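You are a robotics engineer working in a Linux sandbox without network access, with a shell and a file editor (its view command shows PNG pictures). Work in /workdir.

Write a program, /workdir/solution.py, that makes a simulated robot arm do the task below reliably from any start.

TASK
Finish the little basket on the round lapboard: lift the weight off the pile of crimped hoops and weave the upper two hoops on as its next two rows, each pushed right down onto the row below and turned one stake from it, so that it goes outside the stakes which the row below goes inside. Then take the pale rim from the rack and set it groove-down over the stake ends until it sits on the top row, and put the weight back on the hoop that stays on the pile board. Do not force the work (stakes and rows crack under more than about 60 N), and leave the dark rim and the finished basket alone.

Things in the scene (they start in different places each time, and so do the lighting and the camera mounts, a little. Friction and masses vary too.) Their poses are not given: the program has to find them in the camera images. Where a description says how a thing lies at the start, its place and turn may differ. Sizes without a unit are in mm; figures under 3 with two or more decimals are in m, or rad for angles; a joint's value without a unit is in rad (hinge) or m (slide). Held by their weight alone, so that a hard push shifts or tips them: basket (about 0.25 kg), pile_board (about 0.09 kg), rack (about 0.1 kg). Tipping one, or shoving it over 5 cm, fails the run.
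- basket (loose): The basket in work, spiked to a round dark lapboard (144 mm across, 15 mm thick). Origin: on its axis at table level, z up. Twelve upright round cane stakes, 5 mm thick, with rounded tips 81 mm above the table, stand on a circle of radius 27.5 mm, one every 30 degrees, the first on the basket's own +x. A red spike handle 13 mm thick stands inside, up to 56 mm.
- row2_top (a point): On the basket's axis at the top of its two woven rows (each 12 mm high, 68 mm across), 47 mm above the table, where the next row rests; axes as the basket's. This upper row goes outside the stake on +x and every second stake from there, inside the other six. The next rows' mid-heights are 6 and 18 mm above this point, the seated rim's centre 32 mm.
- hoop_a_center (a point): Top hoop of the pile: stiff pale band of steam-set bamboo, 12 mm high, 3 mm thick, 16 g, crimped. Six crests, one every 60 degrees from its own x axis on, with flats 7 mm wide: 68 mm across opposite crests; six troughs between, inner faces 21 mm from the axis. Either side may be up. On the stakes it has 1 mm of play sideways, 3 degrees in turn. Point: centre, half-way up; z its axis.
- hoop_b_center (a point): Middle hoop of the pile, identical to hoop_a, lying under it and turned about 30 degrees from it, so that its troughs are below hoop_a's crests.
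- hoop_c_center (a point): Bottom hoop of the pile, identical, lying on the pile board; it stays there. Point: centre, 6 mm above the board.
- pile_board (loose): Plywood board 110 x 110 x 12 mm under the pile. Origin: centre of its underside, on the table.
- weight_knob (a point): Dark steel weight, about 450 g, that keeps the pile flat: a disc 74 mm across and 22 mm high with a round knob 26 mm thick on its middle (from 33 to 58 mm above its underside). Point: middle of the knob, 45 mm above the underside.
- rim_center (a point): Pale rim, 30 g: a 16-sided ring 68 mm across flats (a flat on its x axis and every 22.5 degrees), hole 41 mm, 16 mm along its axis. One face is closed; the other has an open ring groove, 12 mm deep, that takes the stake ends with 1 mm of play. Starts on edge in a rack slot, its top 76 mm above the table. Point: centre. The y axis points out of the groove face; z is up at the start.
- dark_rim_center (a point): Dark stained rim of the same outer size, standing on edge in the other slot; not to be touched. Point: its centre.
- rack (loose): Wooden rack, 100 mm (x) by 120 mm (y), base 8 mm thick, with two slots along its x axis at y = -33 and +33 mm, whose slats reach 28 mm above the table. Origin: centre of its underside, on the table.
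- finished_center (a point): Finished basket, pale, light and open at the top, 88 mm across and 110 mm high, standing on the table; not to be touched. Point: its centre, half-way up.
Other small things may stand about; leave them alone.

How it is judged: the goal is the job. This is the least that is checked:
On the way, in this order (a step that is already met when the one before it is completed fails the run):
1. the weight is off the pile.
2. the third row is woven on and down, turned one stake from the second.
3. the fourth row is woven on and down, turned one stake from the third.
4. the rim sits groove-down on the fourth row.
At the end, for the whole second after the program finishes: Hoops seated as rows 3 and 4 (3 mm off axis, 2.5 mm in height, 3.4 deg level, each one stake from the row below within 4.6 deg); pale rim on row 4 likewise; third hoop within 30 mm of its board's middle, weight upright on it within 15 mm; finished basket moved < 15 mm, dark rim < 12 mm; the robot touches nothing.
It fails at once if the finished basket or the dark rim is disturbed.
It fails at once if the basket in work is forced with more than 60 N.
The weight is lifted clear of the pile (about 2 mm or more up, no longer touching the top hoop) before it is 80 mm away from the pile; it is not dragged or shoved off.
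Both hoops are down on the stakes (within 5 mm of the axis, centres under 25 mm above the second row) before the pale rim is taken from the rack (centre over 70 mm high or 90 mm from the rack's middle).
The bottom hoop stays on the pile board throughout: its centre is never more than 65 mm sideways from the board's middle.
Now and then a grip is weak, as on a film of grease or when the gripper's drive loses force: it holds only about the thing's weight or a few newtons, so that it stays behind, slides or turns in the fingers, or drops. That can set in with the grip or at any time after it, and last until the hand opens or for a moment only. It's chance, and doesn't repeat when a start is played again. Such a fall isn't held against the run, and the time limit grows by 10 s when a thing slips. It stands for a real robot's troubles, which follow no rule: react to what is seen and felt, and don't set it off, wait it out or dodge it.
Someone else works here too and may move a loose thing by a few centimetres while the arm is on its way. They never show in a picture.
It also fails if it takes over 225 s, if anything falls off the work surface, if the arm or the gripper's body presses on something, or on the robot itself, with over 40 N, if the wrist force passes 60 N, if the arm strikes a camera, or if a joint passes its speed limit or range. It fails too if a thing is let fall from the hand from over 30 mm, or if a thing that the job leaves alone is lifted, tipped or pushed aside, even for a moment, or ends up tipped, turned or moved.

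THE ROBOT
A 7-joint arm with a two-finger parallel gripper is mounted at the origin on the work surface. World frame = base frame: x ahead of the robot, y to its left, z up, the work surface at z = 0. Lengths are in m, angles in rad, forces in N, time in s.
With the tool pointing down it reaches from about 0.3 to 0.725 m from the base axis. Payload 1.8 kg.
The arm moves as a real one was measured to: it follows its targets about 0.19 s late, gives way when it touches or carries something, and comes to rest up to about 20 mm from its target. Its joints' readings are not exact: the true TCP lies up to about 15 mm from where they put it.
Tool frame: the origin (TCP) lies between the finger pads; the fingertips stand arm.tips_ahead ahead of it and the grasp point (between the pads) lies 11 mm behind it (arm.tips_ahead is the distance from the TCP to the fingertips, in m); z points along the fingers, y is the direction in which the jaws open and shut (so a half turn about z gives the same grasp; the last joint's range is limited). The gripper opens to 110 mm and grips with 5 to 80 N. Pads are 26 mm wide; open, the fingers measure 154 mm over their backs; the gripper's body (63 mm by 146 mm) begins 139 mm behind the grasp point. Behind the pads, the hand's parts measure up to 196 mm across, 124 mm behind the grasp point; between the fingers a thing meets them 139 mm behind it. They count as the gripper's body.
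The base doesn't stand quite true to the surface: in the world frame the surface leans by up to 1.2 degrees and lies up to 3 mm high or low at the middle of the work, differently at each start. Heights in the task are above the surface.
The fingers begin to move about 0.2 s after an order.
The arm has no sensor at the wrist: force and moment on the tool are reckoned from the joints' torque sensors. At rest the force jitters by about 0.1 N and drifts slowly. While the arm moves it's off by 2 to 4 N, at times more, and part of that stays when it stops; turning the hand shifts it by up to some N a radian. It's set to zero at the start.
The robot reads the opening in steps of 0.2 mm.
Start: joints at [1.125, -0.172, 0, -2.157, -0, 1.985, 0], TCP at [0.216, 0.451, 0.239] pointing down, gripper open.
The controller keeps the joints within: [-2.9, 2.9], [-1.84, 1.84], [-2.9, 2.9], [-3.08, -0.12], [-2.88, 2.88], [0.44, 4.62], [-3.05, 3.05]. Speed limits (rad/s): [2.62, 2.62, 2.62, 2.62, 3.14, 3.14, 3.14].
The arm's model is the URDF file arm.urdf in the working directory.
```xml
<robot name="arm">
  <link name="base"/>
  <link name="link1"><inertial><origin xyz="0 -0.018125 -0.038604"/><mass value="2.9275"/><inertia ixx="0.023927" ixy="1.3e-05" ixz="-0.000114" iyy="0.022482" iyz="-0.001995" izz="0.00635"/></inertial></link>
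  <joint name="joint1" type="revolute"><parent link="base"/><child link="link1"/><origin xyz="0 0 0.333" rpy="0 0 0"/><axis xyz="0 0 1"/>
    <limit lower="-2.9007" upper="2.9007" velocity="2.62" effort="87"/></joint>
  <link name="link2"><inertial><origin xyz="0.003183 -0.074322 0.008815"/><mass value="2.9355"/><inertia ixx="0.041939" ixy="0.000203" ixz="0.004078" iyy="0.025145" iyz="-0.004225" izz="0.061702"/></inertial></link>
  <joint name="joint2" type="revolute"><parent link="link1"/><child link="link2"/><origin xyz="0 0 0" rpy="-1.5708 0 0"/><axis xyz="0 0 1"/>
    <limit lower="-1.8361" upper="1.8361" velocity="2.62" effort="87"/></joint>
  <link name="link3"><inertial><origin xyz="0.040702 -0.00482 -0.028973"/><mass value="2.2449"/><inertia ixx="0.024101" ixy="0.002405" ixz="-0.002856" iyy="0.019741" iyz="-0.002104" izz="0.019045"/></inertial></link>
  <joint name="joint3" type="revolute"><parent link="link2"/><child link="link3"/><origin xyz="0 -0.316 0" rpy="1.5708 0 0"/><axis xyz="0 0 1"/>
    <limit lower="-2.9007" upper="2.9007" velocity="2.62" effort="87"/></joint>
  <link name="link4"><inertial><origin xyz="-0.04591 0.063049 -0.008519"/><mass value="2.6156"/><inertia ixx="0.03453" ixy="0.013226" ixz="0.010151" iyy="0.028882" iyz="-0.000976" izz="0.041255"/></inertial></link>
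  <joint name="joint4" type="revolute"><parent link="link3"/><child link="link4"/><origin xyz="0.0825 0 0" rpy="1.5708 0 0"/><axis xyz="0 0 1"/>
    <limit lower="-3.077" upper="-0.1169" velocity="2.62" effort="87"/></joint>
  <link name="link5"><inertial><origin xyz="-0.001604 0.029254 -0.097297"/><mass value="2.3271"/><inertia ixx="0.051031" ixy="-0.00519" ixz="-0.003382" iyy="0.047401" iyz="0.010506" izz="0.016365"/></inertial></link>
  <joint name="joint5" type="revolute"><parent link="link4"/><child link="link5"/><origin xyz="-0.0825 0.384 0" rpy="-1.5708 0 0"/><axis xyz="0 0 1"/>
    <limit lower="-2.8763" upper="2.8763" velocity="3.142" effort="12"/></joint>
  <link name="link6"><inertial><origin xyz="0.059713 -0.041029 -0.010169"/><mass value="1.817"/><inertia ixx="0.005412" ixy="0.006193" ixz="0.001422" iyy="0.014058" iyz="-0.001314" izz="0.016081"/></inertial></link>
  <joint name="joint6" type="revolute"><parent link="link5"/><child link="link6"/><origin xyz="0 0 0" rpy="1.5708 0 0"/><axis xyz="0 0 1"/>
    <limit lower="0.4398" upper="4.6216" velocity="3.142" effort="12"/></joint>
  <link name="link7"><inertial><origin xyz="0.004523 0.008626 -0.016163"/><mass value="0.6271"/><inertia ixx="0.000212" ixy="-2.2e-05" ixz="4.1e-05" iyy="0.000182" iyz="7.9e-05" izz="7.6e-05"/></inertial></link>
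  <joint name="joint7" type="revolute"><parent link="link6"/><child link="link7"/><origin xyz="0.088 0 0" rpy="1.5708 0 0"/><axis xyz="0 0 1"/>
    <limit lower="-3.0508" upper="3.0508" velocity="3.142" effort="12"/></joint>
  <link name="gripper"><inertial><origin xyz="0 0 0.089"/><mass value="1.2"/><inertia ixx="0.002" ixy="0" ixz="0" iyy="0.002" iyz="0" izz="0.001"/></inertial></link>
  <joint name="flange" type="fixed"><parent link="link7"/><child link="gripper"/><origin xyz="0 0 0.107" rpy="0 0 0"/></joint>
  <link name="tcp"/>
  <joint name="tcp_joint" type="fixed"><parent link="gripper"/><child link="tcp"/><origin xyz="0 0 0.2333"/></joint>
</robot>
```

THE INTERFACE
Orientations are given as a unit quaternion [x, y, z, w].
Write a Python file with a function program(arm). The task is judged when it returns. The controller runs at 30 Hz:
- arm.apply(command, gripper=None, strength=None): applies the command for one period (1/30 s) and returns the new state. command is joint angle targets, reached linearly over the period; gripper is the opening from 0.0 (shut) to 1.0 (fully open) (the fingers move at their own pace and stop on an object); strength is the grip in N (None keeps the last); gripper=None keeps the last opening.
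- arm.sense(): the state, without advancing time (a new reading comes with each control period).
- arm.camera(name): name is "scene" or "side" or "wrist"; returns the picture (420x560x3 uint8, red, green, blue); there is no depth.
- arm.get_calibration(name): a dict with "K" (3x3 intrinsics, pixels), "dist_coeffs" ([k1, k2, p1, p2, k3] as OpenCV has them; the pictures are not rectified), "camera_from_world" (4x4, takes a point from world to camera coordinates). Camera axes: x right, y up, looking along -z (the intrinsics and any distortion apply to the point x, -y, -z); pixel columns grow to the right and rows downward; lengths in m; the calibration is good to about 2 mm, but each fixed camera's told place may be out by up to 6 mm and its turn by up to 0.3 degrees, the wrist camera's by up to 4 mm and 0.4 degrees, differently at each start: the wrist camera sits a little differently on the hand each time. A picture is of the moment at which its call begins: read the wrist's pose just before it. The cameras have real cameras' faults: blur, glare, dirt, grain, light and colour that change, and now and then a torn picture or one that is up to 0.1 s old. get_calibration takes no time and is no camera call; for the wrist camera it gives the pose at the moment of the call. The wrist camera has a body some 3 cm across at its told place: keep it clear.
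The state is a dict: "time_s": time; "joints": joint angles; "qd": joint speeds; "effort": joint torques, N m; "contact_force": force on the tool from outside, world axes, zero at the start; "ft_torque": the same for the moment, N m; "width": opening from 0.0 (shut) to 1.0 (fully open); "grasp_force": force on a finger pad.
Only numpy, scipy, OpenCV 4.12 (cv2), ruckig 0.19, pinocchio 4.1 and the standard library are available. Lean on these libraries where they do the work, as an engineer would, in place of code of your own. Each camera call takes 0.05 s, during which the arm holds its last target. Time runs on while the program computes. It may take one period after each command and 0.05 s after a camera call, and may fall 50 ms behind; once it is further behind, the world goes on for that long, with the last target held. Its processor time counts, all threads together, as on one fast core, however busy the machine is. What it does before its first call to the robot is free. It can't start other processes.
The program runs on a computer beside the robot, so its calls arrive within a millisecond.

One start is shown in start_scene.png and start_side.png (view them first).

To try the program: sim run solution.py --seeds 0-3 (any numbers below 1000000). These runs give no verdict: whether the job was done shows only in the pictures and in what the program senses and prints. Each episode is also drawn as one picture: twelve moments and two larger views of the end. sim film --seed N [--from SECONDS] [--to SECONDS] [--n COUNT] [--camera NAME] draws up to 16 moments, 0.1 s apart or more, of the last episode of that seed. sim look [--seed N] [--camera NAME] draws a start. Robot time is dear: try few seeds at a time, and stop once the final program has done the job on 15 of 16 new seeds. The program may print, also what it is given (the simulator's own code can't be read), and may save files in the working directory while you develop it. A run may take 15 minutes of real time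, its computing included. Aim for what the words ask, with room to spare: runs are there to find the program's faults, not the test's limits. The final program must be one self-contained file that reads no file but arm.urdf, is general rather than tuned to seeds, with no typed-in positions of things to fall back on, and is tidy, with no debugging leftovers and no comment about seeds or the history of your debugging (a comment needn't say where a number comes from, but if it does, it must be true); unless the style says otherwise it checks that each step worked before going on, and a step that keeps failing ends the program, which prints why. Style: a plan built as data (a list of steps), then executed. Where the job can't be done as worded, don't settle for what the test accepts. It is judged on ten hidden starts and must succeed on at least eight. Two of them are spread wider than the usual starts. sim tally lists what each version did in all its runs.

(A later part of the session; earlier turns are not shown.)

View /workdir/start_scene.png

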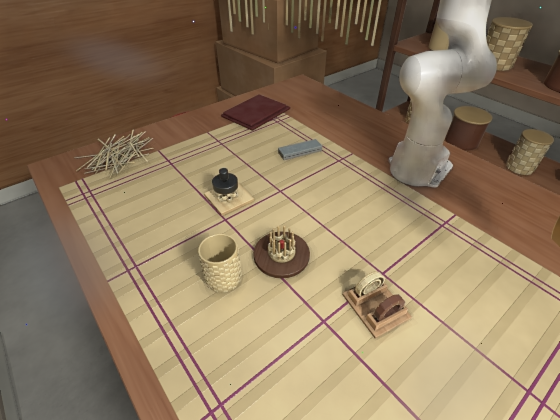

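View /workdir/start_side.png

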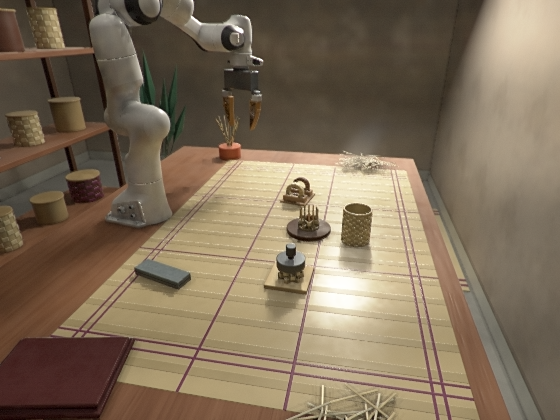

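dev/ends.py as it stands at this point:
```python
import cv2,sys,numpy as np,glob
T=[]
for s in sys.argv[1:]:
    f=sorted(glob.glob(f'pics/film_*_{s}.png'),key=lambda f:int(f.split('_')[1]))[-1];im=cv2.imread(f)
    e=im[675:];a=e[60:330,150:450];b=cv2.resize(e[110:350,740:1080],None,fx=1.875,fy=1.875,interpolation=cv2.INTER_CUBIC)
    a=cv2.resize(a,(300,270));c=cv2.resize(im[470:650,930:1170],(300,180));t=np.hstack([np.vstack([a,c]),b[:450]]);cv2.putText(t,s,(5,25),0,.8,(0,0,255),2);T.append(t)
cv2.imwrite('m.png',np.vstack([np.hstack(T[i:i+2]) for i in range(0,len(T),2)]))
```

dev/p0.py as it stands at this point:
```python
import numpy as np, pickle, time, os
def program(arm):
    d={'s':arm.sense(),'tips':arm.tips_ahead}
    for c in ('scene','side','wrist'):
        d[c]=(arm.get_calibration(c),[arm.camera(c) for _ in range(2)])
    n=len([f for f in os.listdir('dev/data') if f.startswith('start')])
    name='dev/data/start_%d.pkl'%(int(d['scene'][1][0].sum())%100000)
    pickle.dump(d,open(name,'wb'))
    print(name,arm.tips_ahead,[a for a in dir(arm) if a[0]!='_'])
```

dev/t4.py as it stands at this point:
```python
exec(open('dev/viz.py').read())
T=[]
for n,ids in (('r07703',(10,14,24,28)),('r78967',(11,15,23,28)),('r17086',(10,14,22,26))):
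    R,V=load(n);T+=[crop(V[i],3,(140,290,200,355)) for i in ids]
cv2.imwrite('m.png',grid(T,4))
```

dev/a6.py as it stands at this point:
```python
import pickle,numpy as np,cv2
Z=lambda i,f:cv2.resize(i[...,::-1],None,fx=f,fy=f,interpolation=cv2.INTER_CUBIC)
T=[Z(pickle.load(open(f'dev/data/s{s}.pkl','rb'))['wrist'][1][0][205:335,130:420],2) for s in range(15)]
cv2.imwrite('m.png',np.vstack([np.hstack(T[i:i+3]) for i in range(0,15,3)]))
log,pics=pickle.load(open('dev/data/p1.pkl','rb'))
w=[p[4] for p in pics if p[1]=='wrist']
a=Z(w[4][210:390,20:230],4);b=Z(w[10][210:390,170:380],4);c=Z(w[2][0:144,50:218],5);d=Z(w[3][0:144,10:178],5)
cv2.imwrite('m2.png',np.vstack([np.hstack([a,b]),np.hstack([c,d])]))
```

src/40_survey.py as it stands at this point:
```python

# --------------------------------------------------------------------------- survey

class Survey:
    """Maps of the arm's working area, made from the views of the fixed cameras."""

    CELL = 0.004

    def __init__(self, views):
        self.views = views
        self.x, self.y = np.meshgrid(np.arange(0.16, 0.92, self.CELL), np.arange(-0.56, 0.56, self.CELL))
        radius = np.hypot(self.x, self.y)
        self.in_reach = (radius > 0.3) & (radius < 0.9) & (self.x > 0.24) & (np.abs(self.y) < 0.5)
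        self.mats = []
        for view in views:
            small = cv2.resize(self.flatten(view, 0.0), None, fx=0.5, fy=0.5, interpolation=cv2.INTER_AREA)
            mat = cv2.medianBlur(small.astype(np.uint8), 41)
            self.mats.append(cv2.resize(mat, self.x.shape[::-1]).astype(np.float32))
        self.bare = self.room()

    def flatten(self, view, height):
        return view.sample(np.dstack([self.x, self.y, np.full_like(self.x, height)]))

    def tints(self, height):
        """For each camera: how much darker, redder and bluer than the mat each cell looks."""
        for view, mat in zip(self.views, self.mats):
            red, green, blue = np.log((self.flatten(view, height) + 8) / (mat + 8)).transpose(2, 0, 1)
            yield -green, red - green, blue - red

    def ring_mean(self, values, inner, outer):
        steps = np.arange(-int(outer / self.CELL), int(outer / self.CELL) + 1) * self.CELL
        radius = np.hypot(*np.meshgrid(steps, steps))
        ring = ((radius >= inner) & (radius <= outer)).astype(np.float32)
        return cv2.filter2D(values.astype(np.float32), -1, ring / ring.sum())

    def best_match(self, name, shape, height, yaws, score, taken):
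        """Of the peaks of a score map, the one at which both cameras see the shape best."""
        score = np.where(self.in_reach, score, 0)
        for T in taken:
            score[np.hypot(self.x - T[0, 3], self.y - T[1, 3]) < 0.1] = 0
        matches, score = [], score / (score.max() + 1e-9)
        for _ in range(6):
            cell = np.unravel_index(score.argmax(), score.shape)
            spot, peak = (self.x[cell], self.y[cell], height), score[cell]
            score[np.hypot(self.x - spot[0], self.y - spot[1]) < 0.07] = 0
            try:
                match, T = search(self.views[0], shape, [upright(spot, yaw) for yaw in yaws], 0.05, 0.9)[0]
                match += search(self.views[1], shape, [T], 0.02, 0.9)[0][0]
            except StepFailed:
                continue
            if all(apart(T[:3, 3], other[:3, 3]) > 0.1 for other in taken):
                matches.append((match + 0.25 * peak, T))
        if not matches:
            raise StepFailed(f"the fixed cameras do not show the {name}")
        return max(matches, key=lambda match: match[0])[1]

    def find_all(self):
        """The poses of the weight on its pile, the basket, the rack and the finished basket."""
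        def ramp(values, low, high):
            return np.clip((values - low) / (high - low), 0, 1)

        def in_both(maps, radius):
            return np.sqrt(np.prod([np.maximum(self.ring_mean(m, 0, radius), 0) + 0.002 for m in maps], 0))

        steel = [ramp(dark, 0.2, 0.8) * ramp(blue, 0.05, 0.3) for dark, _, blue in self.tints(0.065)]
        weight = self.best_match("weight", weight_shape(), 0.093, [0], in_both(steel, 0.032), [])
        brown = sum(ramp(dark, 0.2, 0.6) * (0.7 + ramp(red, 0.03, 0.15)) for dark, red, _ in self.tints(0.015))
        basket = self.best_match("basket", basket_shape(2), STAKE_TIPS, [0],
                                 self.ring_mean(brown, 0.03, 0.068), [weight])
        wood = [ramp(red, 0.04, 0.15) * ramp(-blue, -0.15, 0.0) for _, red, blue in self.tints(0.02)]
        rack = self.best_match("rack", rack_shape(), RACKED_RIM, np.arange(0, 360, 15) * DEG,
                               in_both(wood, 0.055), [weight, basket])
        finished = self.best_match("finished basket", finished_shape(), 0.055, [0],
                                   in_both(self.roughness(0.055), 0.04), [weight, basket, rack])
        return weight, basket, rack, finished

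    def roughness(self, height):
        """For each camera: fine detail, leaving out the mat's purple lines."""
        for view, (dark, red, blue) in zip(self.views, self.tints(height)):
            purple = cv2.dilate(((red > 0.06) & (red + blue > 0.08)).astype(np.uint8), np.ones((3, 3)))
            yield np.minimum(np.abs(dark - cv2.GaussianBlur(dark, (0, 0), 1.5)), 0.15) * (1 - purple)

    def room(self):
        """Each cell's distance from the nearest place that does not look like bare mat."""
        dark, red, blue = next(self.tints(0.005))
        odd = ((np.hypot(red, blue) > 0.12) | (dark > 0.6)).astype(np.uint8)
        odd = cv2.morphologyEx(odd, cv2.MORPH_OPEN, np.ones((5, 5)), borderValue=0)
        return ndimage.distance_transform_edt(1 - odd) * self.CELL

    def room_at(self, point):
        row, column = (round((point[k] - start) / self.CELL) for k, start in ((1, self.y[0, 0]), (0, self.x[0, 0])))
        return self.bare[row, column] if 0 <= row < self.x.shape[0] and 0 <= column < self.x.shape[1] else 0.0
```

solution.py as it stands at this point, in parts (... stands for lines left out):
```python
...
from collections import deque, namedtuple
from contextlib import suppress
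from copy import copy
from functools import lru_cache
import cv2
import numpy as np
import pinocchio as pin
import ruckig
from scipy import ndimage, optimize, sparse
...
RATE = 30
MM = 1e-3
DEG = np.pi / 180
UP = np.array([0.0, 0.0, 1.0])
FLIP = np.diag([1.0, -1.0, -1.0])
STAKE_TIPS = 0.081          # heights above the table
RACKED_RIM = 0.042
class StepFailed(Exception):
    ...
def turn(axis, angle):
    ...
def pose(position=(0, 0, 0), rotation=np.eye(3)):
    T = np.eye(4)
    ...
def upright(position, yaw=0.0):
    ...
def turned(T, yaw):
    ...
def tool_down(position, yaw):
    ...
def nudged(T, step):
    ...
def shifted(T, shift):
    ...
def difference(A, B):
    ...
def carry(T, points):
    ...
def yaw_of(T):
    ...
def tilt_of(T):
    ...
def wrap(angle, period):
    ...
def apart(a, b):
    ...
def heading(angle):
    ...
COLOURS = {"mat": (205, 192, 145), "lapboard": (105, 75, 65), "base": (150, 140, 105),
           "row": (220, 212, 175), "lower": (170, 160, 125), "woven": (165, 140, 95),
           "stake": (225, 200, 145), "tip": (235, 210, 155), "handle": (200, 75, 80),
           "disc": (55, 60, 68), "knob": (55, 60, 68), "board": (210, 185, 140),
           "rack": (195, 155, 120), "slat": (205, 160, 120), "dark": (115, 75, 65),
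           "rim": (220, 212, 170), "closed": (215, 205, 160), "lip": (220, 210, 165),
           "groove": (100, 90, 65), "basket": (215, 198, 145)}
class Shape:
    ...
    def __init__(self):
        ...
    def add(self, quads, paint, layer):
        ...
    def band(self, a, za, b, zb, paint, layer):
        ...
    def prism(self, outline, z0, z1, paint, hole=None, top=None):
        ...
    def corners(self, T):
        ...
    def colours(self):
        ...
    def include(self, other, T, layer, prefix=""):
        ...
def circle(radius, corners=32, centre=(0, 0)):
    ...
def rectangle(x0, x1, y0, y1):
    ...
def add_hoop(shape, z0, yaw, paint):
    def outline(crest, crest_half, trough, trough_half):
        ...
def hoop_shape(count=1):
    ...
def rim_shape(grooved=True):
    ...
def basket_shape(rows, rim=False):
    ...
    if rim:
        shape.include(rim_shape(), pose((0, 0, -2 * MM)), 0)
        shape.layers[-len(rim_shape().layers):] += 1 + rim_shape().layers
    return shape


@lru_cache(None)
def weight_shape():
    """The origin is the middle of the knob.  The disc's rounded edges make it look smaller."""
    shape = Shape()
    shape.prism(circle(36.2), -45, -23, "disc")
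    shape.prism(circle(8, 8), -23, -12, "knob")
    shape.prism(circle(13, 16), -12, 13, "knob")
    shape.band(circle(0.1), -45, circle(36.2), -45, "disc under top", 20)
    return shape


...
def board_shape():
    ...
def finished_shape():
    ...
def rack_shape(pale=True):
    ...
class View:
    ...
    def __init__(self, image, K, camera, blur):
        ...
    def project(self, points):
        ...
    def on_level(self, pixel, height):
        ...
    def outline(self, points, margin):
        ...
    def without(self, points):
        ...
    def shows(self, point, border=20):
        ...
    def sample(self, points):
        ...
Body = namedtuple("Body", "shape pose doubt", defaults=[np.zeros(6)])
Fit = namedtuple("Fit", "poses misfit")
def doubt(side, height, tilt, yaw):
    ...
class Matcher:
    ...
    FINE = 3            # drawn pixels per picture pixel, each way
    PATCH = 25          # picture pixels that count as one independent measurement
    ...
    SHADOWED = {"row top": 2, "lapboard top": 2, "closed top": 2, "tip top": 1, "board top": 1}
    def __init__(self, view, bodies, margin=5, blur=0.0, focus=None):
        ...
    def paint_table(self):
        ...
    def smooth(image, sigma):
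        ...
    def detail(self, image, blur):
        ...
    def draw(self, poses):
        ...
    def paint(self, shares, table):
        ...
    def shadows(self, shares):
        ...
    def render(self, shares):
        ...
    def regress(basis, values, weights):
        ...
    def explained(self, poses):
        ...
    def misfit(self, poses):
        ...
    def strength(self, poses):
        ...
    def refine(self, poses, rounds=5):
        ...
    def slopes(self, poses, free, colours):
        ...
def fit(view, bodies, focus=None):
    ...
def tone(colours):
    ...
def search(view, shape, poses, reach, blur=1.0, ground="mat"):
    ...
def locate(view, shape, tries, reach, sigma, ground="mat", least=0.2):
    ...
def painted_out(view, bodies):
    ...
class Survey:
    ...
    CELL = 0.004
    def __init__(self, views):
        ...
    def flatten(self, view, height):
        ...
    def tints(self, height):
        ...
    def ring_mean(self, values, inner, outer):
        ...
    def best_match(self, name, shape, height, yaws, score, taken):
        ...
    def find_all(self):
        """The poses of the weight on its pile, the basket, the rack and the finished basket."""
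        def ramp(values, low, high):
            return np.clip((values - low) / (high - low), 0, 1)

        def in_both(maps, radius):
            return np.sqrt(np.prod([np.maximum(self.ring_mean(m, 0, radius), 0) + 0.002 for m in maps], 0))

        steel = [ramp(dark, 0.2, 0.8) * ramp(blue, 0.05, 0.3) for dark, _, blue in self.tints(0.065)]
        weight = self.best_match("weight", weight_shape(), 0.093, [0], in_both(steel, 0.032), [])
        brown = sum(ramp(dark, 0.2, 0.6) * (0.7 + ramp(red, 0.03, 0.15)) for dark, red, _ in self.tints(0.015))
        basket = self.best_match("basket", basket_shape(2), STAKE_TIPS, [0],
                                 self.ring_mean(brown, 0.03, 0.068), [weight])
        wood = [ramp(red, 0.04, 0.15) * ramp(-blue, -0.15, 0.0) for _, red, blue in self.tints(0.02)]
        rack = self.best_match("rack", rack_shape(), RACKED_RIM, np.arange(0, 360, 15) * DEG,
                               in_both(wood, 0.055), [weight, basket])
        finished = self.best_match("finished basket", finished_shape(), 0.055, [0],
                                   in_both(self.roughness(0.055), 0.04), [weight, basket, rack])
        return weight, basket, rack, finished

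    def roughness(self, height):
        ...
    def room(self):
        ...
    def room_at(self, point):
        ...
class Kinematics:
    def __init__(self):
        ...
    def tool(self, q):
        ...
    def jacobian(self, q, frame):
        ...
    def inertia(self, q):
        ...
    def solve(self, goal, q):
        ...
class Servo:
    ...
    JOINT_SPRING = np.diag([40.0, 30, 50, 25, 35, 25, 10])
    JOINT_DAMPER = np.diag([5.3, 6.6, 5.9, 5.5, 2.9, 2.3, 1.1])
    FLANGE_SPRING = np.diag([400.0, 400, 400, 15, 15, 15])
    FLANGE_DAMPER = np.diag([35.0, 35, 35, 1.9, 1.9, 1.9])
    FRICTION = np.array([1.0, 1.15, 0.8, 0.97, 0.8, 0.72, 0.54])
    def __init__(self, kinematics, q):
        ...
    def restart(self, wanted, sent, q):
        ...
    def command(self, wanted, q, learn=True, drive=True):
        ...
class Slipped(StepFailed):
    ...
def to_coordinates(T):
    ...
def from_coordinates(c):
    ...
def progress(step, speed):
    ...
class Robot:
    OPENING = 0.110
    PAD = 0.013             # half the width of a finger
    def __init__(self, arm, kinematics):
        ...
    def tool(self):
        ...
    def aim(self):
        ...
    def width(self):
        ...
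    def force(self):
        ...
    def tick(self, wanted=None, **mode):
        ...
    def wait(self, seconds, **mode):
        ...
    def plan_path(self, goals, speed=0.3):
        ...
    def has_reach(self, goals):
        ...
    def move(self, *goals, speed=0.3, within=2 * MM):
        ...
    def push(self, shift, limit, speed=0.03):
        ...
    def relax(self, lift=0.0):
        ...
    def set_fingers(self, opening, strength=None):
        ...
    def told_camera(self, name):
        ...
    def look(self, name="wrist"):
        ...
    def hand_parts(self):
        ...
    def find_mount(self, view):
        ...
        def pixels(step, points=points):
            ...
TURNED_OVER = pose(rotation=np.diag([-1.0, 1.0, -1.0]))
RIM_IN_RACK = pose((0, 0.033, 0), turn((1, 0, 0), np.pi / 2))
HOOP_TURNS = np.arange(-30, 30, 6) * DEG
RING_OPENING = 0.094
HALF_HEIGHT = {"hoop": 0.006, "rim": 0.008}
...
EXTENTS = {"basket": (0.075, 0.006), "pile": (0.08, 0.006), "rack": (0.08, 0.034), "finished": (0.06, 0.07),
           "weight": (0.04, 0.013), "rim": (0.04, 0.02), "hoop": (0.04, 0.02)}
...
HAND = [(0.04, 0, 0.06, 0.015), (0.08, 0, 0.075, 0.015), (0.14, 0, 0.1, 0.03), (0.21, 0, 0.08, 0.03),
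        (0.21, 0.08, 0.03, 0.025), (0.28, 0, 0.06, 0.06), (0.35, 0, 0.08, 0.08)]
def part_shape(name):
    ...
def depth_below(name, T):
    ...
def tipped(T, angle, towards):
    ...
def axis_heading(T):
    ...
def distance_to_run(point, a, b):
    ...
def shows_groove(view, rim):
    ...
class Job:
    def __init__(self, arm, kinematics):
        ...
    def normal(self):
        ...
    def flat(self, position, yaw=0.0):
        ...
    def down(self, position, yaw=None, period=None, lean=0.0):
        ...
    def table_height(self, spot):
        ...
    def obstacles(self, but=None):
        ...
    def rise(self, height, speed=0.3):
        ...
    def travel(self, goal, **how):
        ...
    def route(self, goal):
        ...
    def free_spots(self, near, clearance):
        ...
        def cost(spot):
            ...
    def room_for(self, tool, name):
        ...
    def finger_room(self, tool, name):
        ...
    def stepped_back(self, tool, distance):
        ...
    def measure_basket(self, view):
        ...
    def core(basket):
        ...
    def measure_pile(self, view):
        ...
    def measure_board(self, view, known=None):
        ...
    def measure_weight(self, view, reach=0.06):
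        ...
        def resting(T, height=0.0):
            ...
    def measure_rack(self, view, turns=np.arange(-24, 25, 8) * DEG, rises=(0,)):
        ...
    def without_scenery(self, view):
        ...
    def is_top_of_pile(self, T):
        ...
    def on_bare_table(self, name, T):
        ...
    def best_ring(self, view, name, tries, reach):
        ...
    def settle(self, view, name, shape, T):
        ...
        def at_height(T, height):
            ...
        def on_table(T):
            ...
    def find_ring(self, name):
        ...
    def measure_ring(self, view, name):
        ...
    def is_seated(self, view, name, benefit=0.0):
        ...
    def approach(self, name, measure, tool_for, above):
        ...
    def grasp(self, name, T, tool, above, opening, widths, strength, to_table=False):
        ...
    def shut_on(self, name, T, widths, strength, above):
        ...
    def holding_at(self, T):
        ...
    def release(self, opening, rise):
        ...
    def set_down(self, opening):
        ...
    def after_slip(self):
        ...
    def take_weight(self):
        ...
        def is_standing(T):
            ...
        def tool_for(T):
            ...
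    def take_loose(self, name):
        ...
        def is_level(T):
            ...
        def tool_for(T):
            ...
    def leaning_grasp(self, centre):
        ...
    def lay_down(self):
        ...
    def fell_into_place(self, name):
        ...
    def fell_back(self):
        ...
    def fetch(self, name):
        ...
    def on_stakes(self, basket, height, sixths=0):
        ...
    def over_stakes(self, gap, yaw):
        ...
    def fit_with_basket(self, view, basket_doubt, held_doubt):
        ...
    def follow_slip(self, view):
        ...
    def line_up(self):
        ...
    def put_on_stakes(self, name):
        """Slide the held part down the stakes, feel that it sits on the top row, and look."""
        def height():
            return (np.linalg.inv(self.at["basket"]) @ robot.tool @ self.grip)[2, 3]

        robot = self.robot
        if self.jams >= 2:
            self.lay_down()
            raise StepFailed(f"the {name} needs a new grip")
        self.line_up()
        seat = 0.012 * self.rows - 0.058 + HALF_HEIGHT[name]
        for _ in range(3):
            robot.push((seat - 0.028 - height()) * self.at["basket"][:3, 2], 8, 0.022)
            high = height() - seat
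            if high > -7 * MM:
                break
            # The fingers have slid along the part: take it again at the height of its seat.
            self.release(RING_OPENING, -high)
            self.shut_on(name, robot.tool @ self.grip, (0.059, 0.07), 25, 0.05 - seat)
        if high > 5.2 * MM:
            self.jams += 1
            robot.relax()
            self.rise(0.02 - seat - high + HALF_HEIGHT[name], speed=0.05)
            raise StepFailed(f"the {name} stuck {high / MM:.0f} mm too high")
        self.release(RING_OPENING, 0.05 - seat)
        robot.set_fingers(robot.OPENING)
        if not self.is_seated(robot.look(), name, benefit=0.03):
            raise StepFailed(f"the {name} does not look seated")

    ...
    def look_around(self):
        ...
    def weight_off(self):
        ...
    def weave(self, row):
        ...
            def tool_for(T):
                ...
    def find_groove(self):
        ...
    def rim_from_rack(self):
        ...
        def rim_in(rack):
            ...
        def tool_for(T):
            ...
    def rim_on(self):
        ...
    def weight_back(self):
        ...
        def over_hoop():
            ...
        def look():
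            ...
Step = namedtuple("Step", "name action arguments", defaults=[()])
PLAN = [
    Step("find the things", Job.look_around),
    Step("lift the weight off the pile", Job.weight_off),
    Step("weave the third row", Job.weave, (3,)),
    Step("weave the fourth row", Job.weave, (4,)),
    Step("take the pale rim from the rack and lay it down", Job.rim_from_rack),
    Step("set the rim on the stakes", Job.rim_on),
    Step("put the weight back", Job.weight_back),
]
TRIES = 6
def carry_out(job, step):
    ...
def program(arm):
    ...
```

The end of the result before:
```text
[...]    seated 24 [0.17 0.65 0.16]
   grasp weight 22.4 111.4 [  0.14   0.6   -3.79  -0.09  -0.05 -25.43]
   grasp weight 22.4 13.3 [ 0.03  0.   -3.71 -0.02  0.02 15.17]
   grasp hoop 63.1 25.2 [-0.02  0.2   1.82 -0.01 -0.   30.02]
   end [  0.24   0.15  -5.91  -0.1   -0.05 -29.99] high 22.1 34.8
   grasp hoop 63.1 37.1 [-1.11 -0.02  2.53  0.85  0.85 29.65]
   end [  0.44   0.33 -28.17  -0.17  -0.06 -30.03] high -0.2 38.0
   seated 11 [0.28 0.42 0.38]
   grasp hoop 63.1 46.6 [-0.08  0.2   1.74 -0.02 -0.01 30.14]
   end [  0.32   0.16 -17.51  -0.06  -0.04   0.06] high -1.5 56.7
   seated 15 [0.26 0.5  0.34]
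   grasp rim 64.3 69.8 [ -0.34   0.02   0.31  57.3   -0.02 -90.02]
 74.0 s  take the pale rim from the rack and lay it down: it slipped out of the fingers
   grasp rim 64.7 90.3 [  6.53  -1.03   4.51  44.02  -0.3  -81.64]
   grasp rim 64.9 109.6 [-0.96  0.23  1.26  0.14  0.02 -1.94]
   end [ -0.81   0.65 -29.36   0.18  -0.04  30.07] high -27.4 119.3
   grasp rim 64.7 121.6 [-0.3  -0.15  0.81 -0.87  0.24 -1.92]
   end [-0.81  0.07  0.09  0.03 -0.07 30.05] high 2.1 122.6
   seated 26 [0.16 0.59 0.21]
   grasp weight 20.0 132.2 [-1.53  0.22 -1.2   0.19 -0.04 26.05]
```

```bash
cd /workdir; echo '{}' > dev/inject.txt; sed -i 's/name, benefit=0.03)/name, benefit=0.06)/' src/60_job.py; cat src/*.py | grep -v '#DEV' > solution.py; awk 'length>120{print FILENAME":"FNR": "length}' solution.py; python -m pyflakes solution.py; python dev/t9.py 0 48 | grep FAIL; sim run solution.py --seeds 200-207 | grep -v "done: [flwts]\|drawn"; python dev/ends.py 200 201 202 203 204 205 206 207
```

View /workdir/m.png

```text
45 FAIL there is no room to lay the rim down
seed 200: ran (112.07 s, 10.04 s of it while the program computed)
  peaks (forces smoothed over 0.04 s; joint_speed as a share of its limit): {'wrist_N': 10.28, 'joint_speed': 0.51}
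  printed:
    110.7 s  done: put the weight back
seed 201: ran (113.64 s, 9.96 s of it while the program computed)
  peaks (forces smoothed over 0.04 s; joint_speed as a share of its limit): {'wrist_N': 9.53, 'joint_speed': 0.47}
  printed:
    112.2 s  done: put the weight back
seed 202: ran (115.16 s, 11.19 s of it while the program computed)
  peaks (forces smoothed over 0.04 s; joint_speed as a share of its limit): {'wrist_N': 10.27, 'joint_speed': 0.5}
  printed:
    113.7 s  done: put the weight back
seed 203: ran (13.85 s, 1.7 s of it while the program computed)
  peaks (forces smoothed over 0.04 s; joint_speed as a share of its limit): {'wrist_N': 2.12, 'joint_speed': 0.28}; upsets: ['basket was moved 23 mm at 3.3 s']
  printed:
      9.8 s  lift the weight off the pile: nothing that looks right near [ 0.3 -0.3]
     10.3 s  lift the weight off the pile: nothing that looks right near [ 0.3 -0.3]
     10.9 s  lift the weight off the pile: nothing that looks right near [ 0.3 -0.3]
     11.4 s  lift the weight off the pile: nothing that looks right near [ 0.3 -0.3]
     12.0 s  lift the weight off the pile: nothing that looks right near [ 0.3 -0.3]
     12.6 s  lift the weight off the pile: nothing that looks right near [ 0.3 -0.3]
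    giving up after 6 tries: lift the weight off the pile
seed 204: ran (111.27 s, 10.19 s of it while the program computed)
  peaks (forces smoothed over 0.04 s; joint_speed as a share of its limit): {'wrist_N': 11.05, 'joint_speed': 0.52}
  printed:
    109.8 s  done: put the weight back
seed 205: ran (116.79 s, 10.69 s of it while the program computed)
  peaks (forces smoothed over 0.04 s; joint_speed as a share of its limit): {'wrist_N': 9.65, 'joint_speed': 0.47}; upsets: ['basket was moved 21 mm at 3.1 s']
  printed:
    115.3 s  done: put the weight back
seed 206: ran (115.79 s, 11.38 s of it while the program computed)
  peaks (forces smoothed over 0.04 s; joint_speed as a share of its limit): {'wrist_N': 10.52, 'joint_speed': 0.46}; upsets: ['basket was moved 22 mm at 3.3 s']
  printed:
    114.3 s  done: put the weight back
seed 207: ran (112.17 s, 10.97 s of it while the program computed)
  peaks (forces smoothed over 0.04 s; joint_speed as a share of its limit): {'wrist_N': 9.5, 'joint_speed': 0.46}; upsets: ['basket was moved 16 mm at 2.5 s']
  printed:
    110.8 s  done: put the weight back
8 run
```

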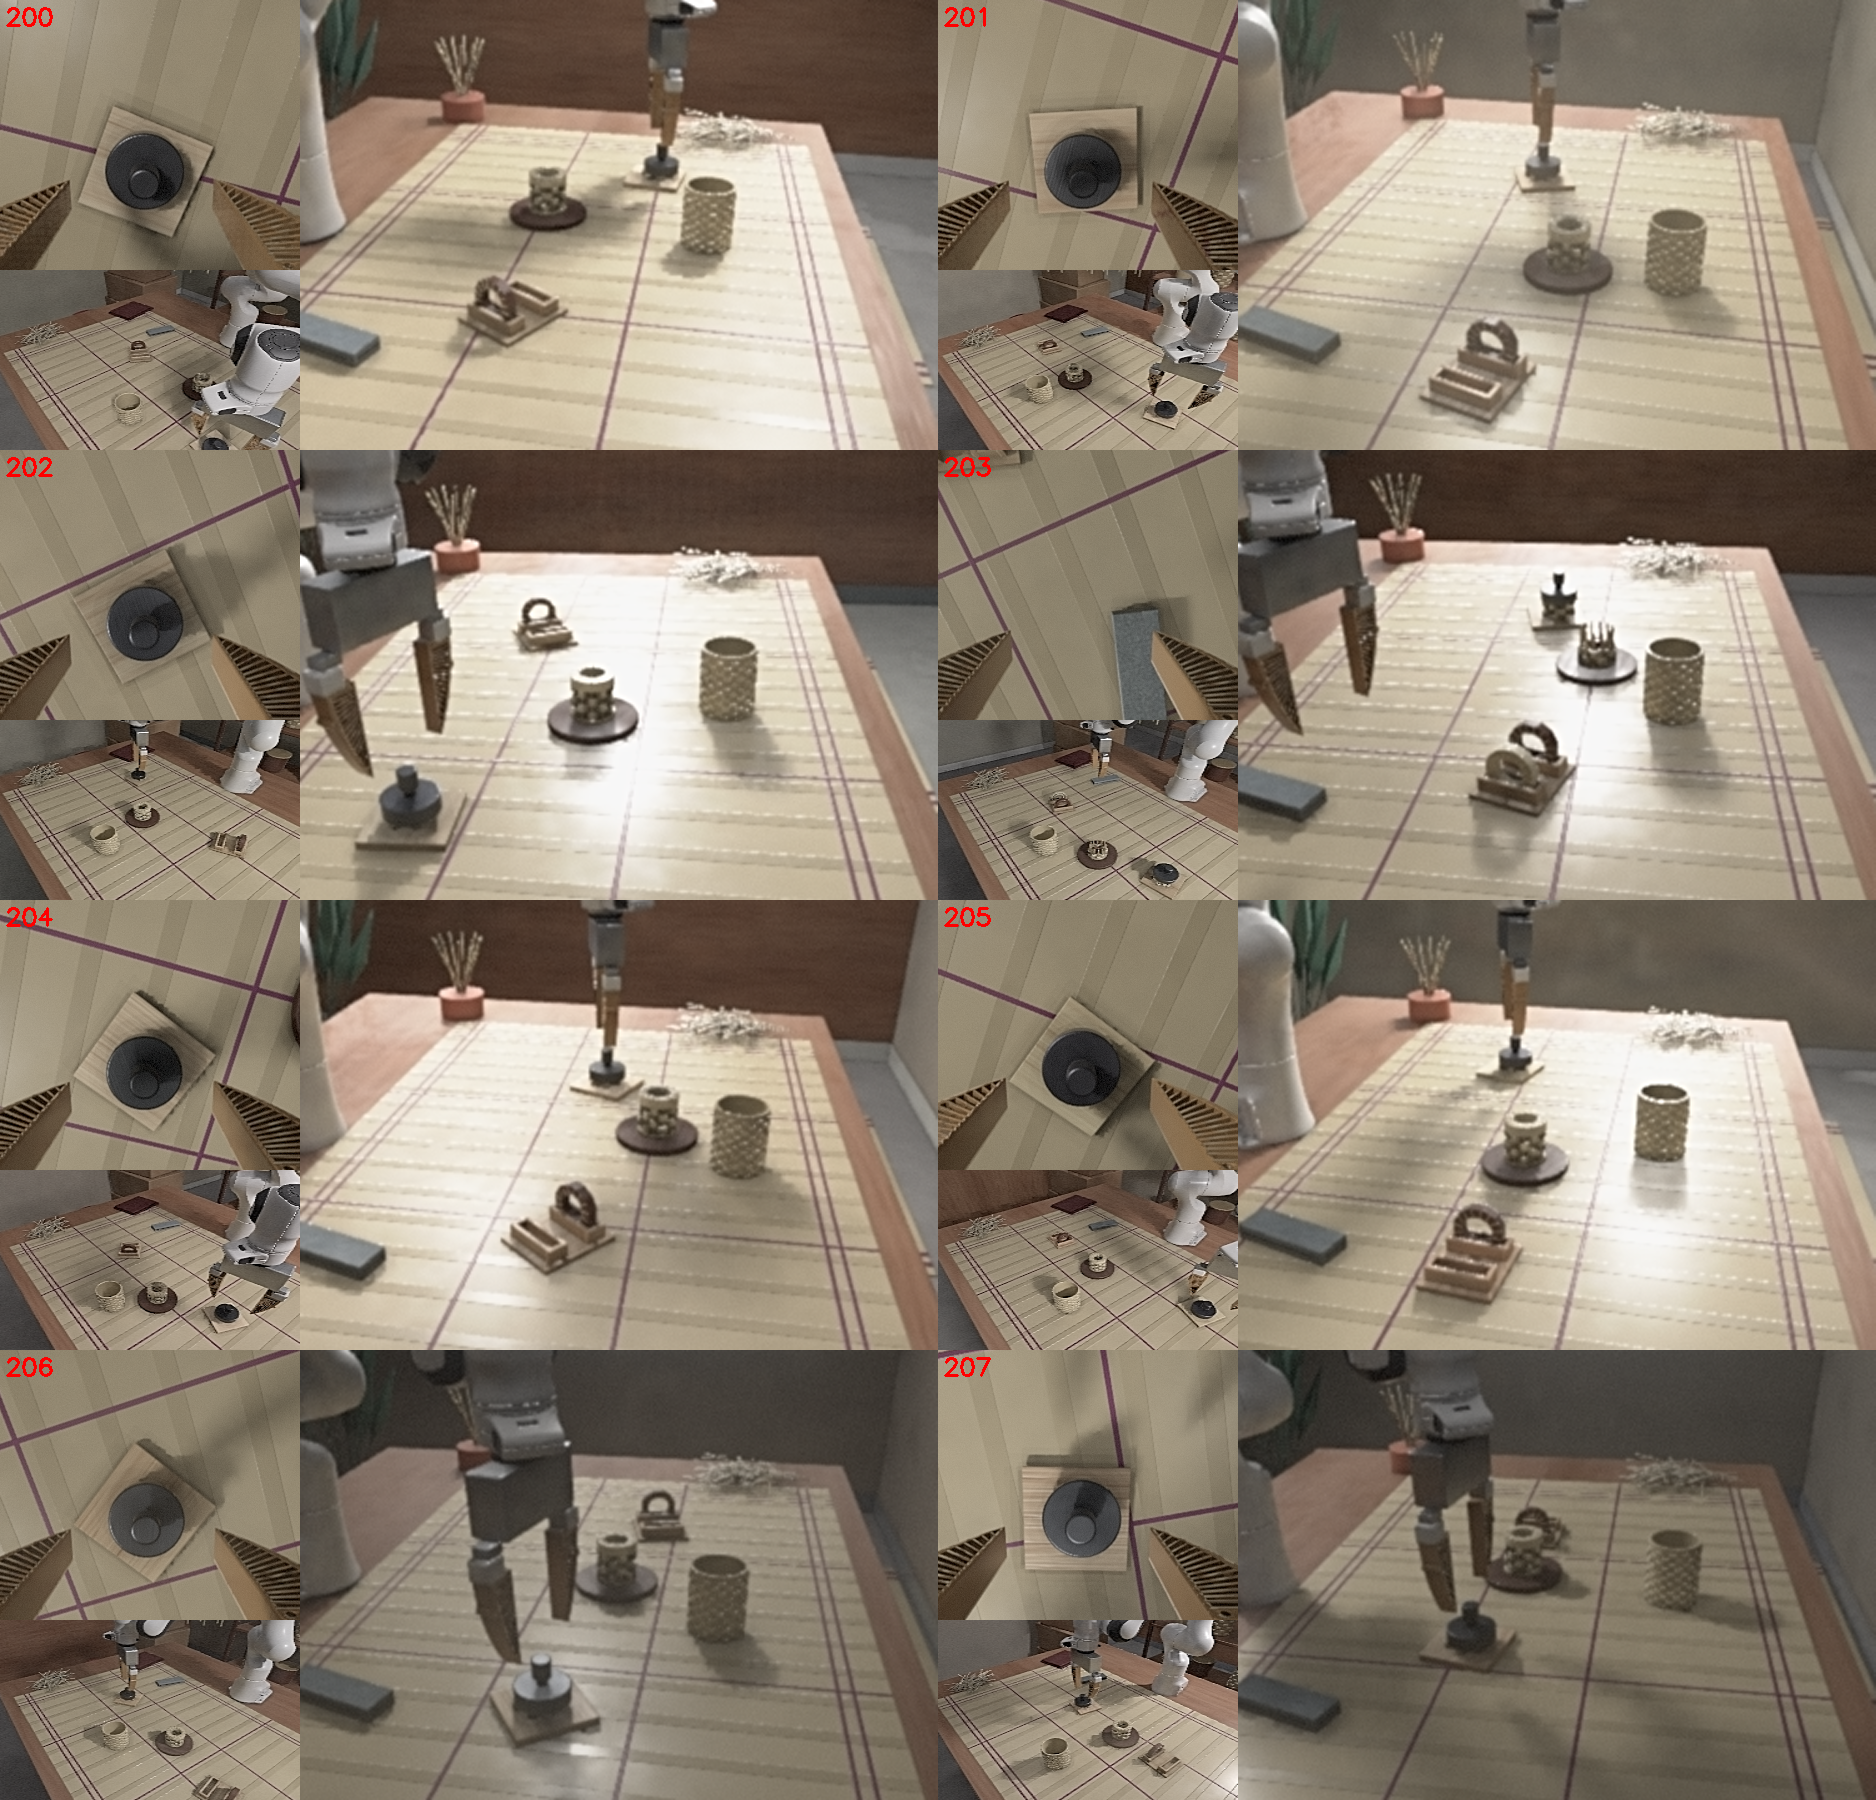

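```bash
cd /workdir; sim run dev/p0.py --seeds 48-110,203 > /tmp/p0.txt; python - <<'E'
import re,os
t=open('/tmp/p0.txt').read()
for s,f in re.findall(r'seed (\d+): ran.*?(dev/data/start_\d+.pkl)',t,re.S):
    if os.path.exists(f): os.rename(f,f'dev/data/s{111 if s=="203" else s}.pkl')
    else: print('missing',s)
E
cat > dev/t13.py <<'E'
exec(open('dev/viz.py').read())
import multiprocessing as mp
def one(s):
    d=pickle.load(open(f'dev/data/s{s}.pkl','rb'));t=time.time()
    S=Survey([mkview(d[c][1][0],d[c][0],.7) for c in ('scene','side')]);S.M=[];r=S.find_all();r=list(r.values()) if isinstance(r,dict) else r
    im=S.flatten(S.views[0],.01).astype(np.uint8)[...,::-1].copy()
    for T,c in zip(r,[(255,255,0),(0,0,255),(0,255,0),(255,255,255)]): p=T[:2,3];cv2.circle(im,(int((p[0]-.16)/.004),int((p[1]+.56)/.004)),16,c,2)
    cv2.putText(im,str(s),(3,14),0,.5,(0,0,255),1)
    m=[]
    for M in S.M:
        M.sort(key=lambda a:-a[0]);m.append(M[0][0]-max([a for a,T in M if apart(T[:3,3],M[0][1][:3,3])>.08],default=0))
    return s,np.array([T[:2,3] for T in r]),np.array(m),cv2.resize(im[20:-20,:-20][::-1],None,fx=.72,fy=.72),time.time()-t
R=mp.Pool(4).map(one,range(112))
old=pickle.load(open('/tmp/sv.pkl','rb')) if os.path.exists('/tmp/sv.pkl') else None
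for s,p,m,_,t in R:
    if m.min()<.12 or (old and np.abs(old[s]-p).max()>.03): print(s,p.ravel(),m,'' if not old else np.abs(old[s]-p).max(1))
print(np.percentile([r[2] for r in R],[0,5,50],axis=0),np.mean([r[4] for r in R]))
pickle.dump([r[1] for r in R],open('/tmp/sv.pkl','wb'));cv2.imwrite('m.png',grid([r[3] for r in R],16))
E
sed -i 's/^        if not matches:/        getattr(self, "M", []).append(matches)  #DEV\n        if not matches:/' src/40_survey.py; python dev/t13.py
```

View /workdir/m.png

```text
26 [ 0.39  0.35  0.45  0.04  0.42 -0.22  0.71  0.05] [0.41 0.95 1.28 0.09] 
61 [ 0.3  -0.28  0.56  0.07  0.53 -0.15  0.7  -0.01] [0.06 0.63 0.46 0.21] 
111 [ 0.29 -0.29  0.62  0.08  0.54 -0.26  0.73 -0.02] [0.41 0.47 0.4  0.12] 
[[0.06 0.31 0.27 0.09]
 [0.35 0.42 0.42 0.17]
 [0.76 0.77 1.08 0.47]] 1.0486802756786346
```

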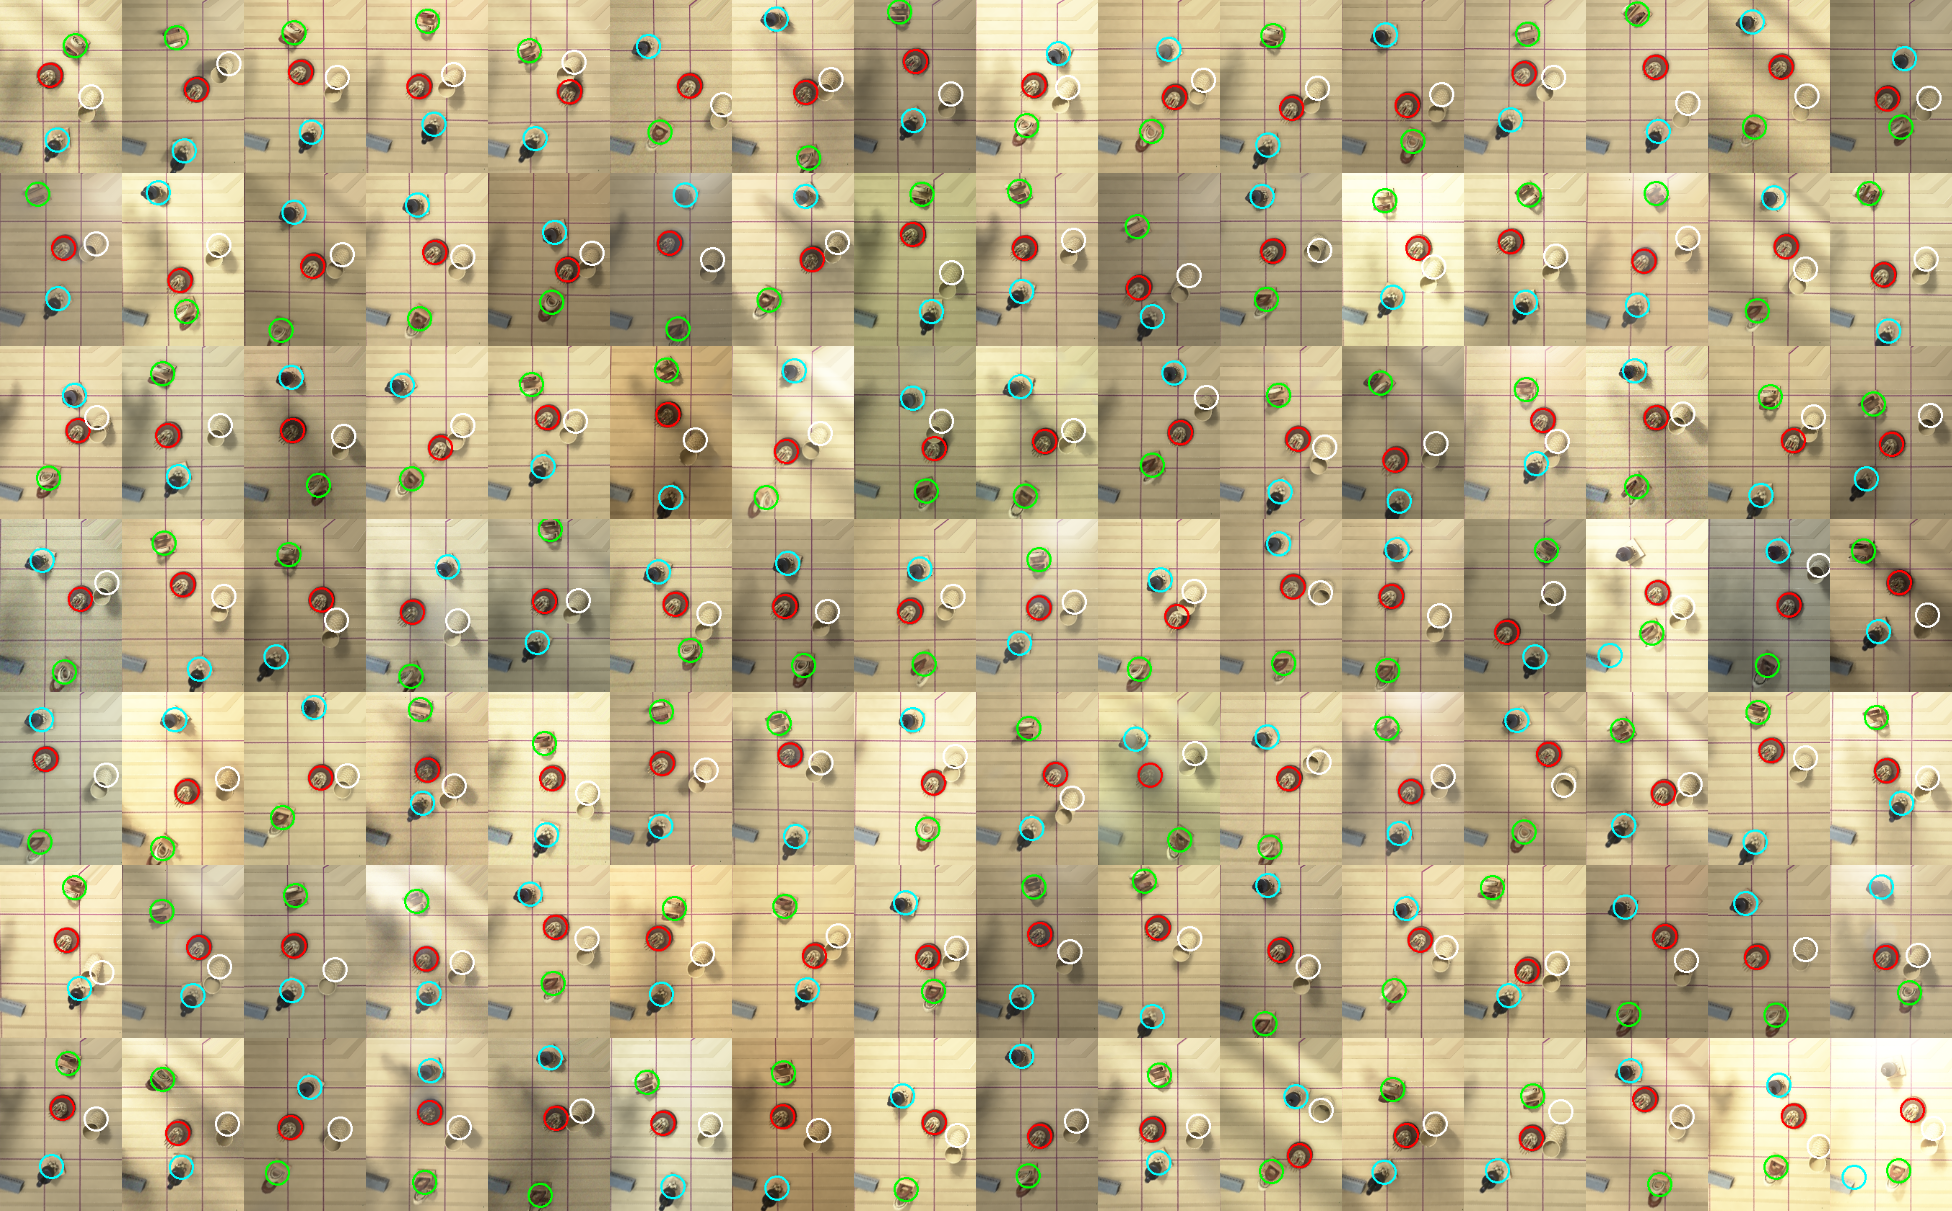

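```bash
cd /workdir; python - <<'E'
exec(open('dev/viz.py').read())
T=[]
for s in (61,111):
    d=pickle.load(open(f'dev/data/s{s}.pkl','rb'))
    os_=search
    def search(*a):
        r=os_(*a)
        if a[1].key[0]=='weight_shape':print(s,round(r[0][0],2),r[0][1][:2,3])
        return r
    S=Survey([mkview(d[c][1][0],d[c][0],.7) for c in ('scene','side')]);S.find_all();search=os_
    T+=[d[c][1][0][...,::-1] for c in ('scene','side')]
cv2.imwrite('m.png',grid(T,2))
E
```

View /workdir/m.png

```text
61 0.16 [ 0.36 -0.35]
61 0.17 [ 0.34 -0.31]
61 0.53 [ 0.3  -0.28]
61 0.19 [ 0.28 -0.3 ]
61 0.42 [ 0.22 -0.25]
61 0.15 [ 0.22 -0.28]
61 0.58 [0.41 0.29]
61 0.13 [0.4  0.33]
61 0.38 [ 0.29 -0.3 ]
61 0.22 [ 0.28 -0.29]
61 0.54 [ 0.29 -0.28]
61 0.2 [ 0.28 -0.3 ]
111 0.4 [ 0.29 -0.29]
111 0.15 [ 0.27 -0.27]
111 0.41 [ 0.22 -0.27]
111 0.18 [ 0.21 -0.26]
111 0.18 [0.52 0.31]
111 0.17 [0.51 0.37]
111 0.12 [ 0.59 -0.09]
111 0.07 [ 0.58 -0.14]
111 0.35 [ 0.22 -0.27]
111 0.18 [ 0.21 -0.26]
111 0.14 [ 0.35 -0.37]
111 0.11 [ 0.37 -0.4 ]
```

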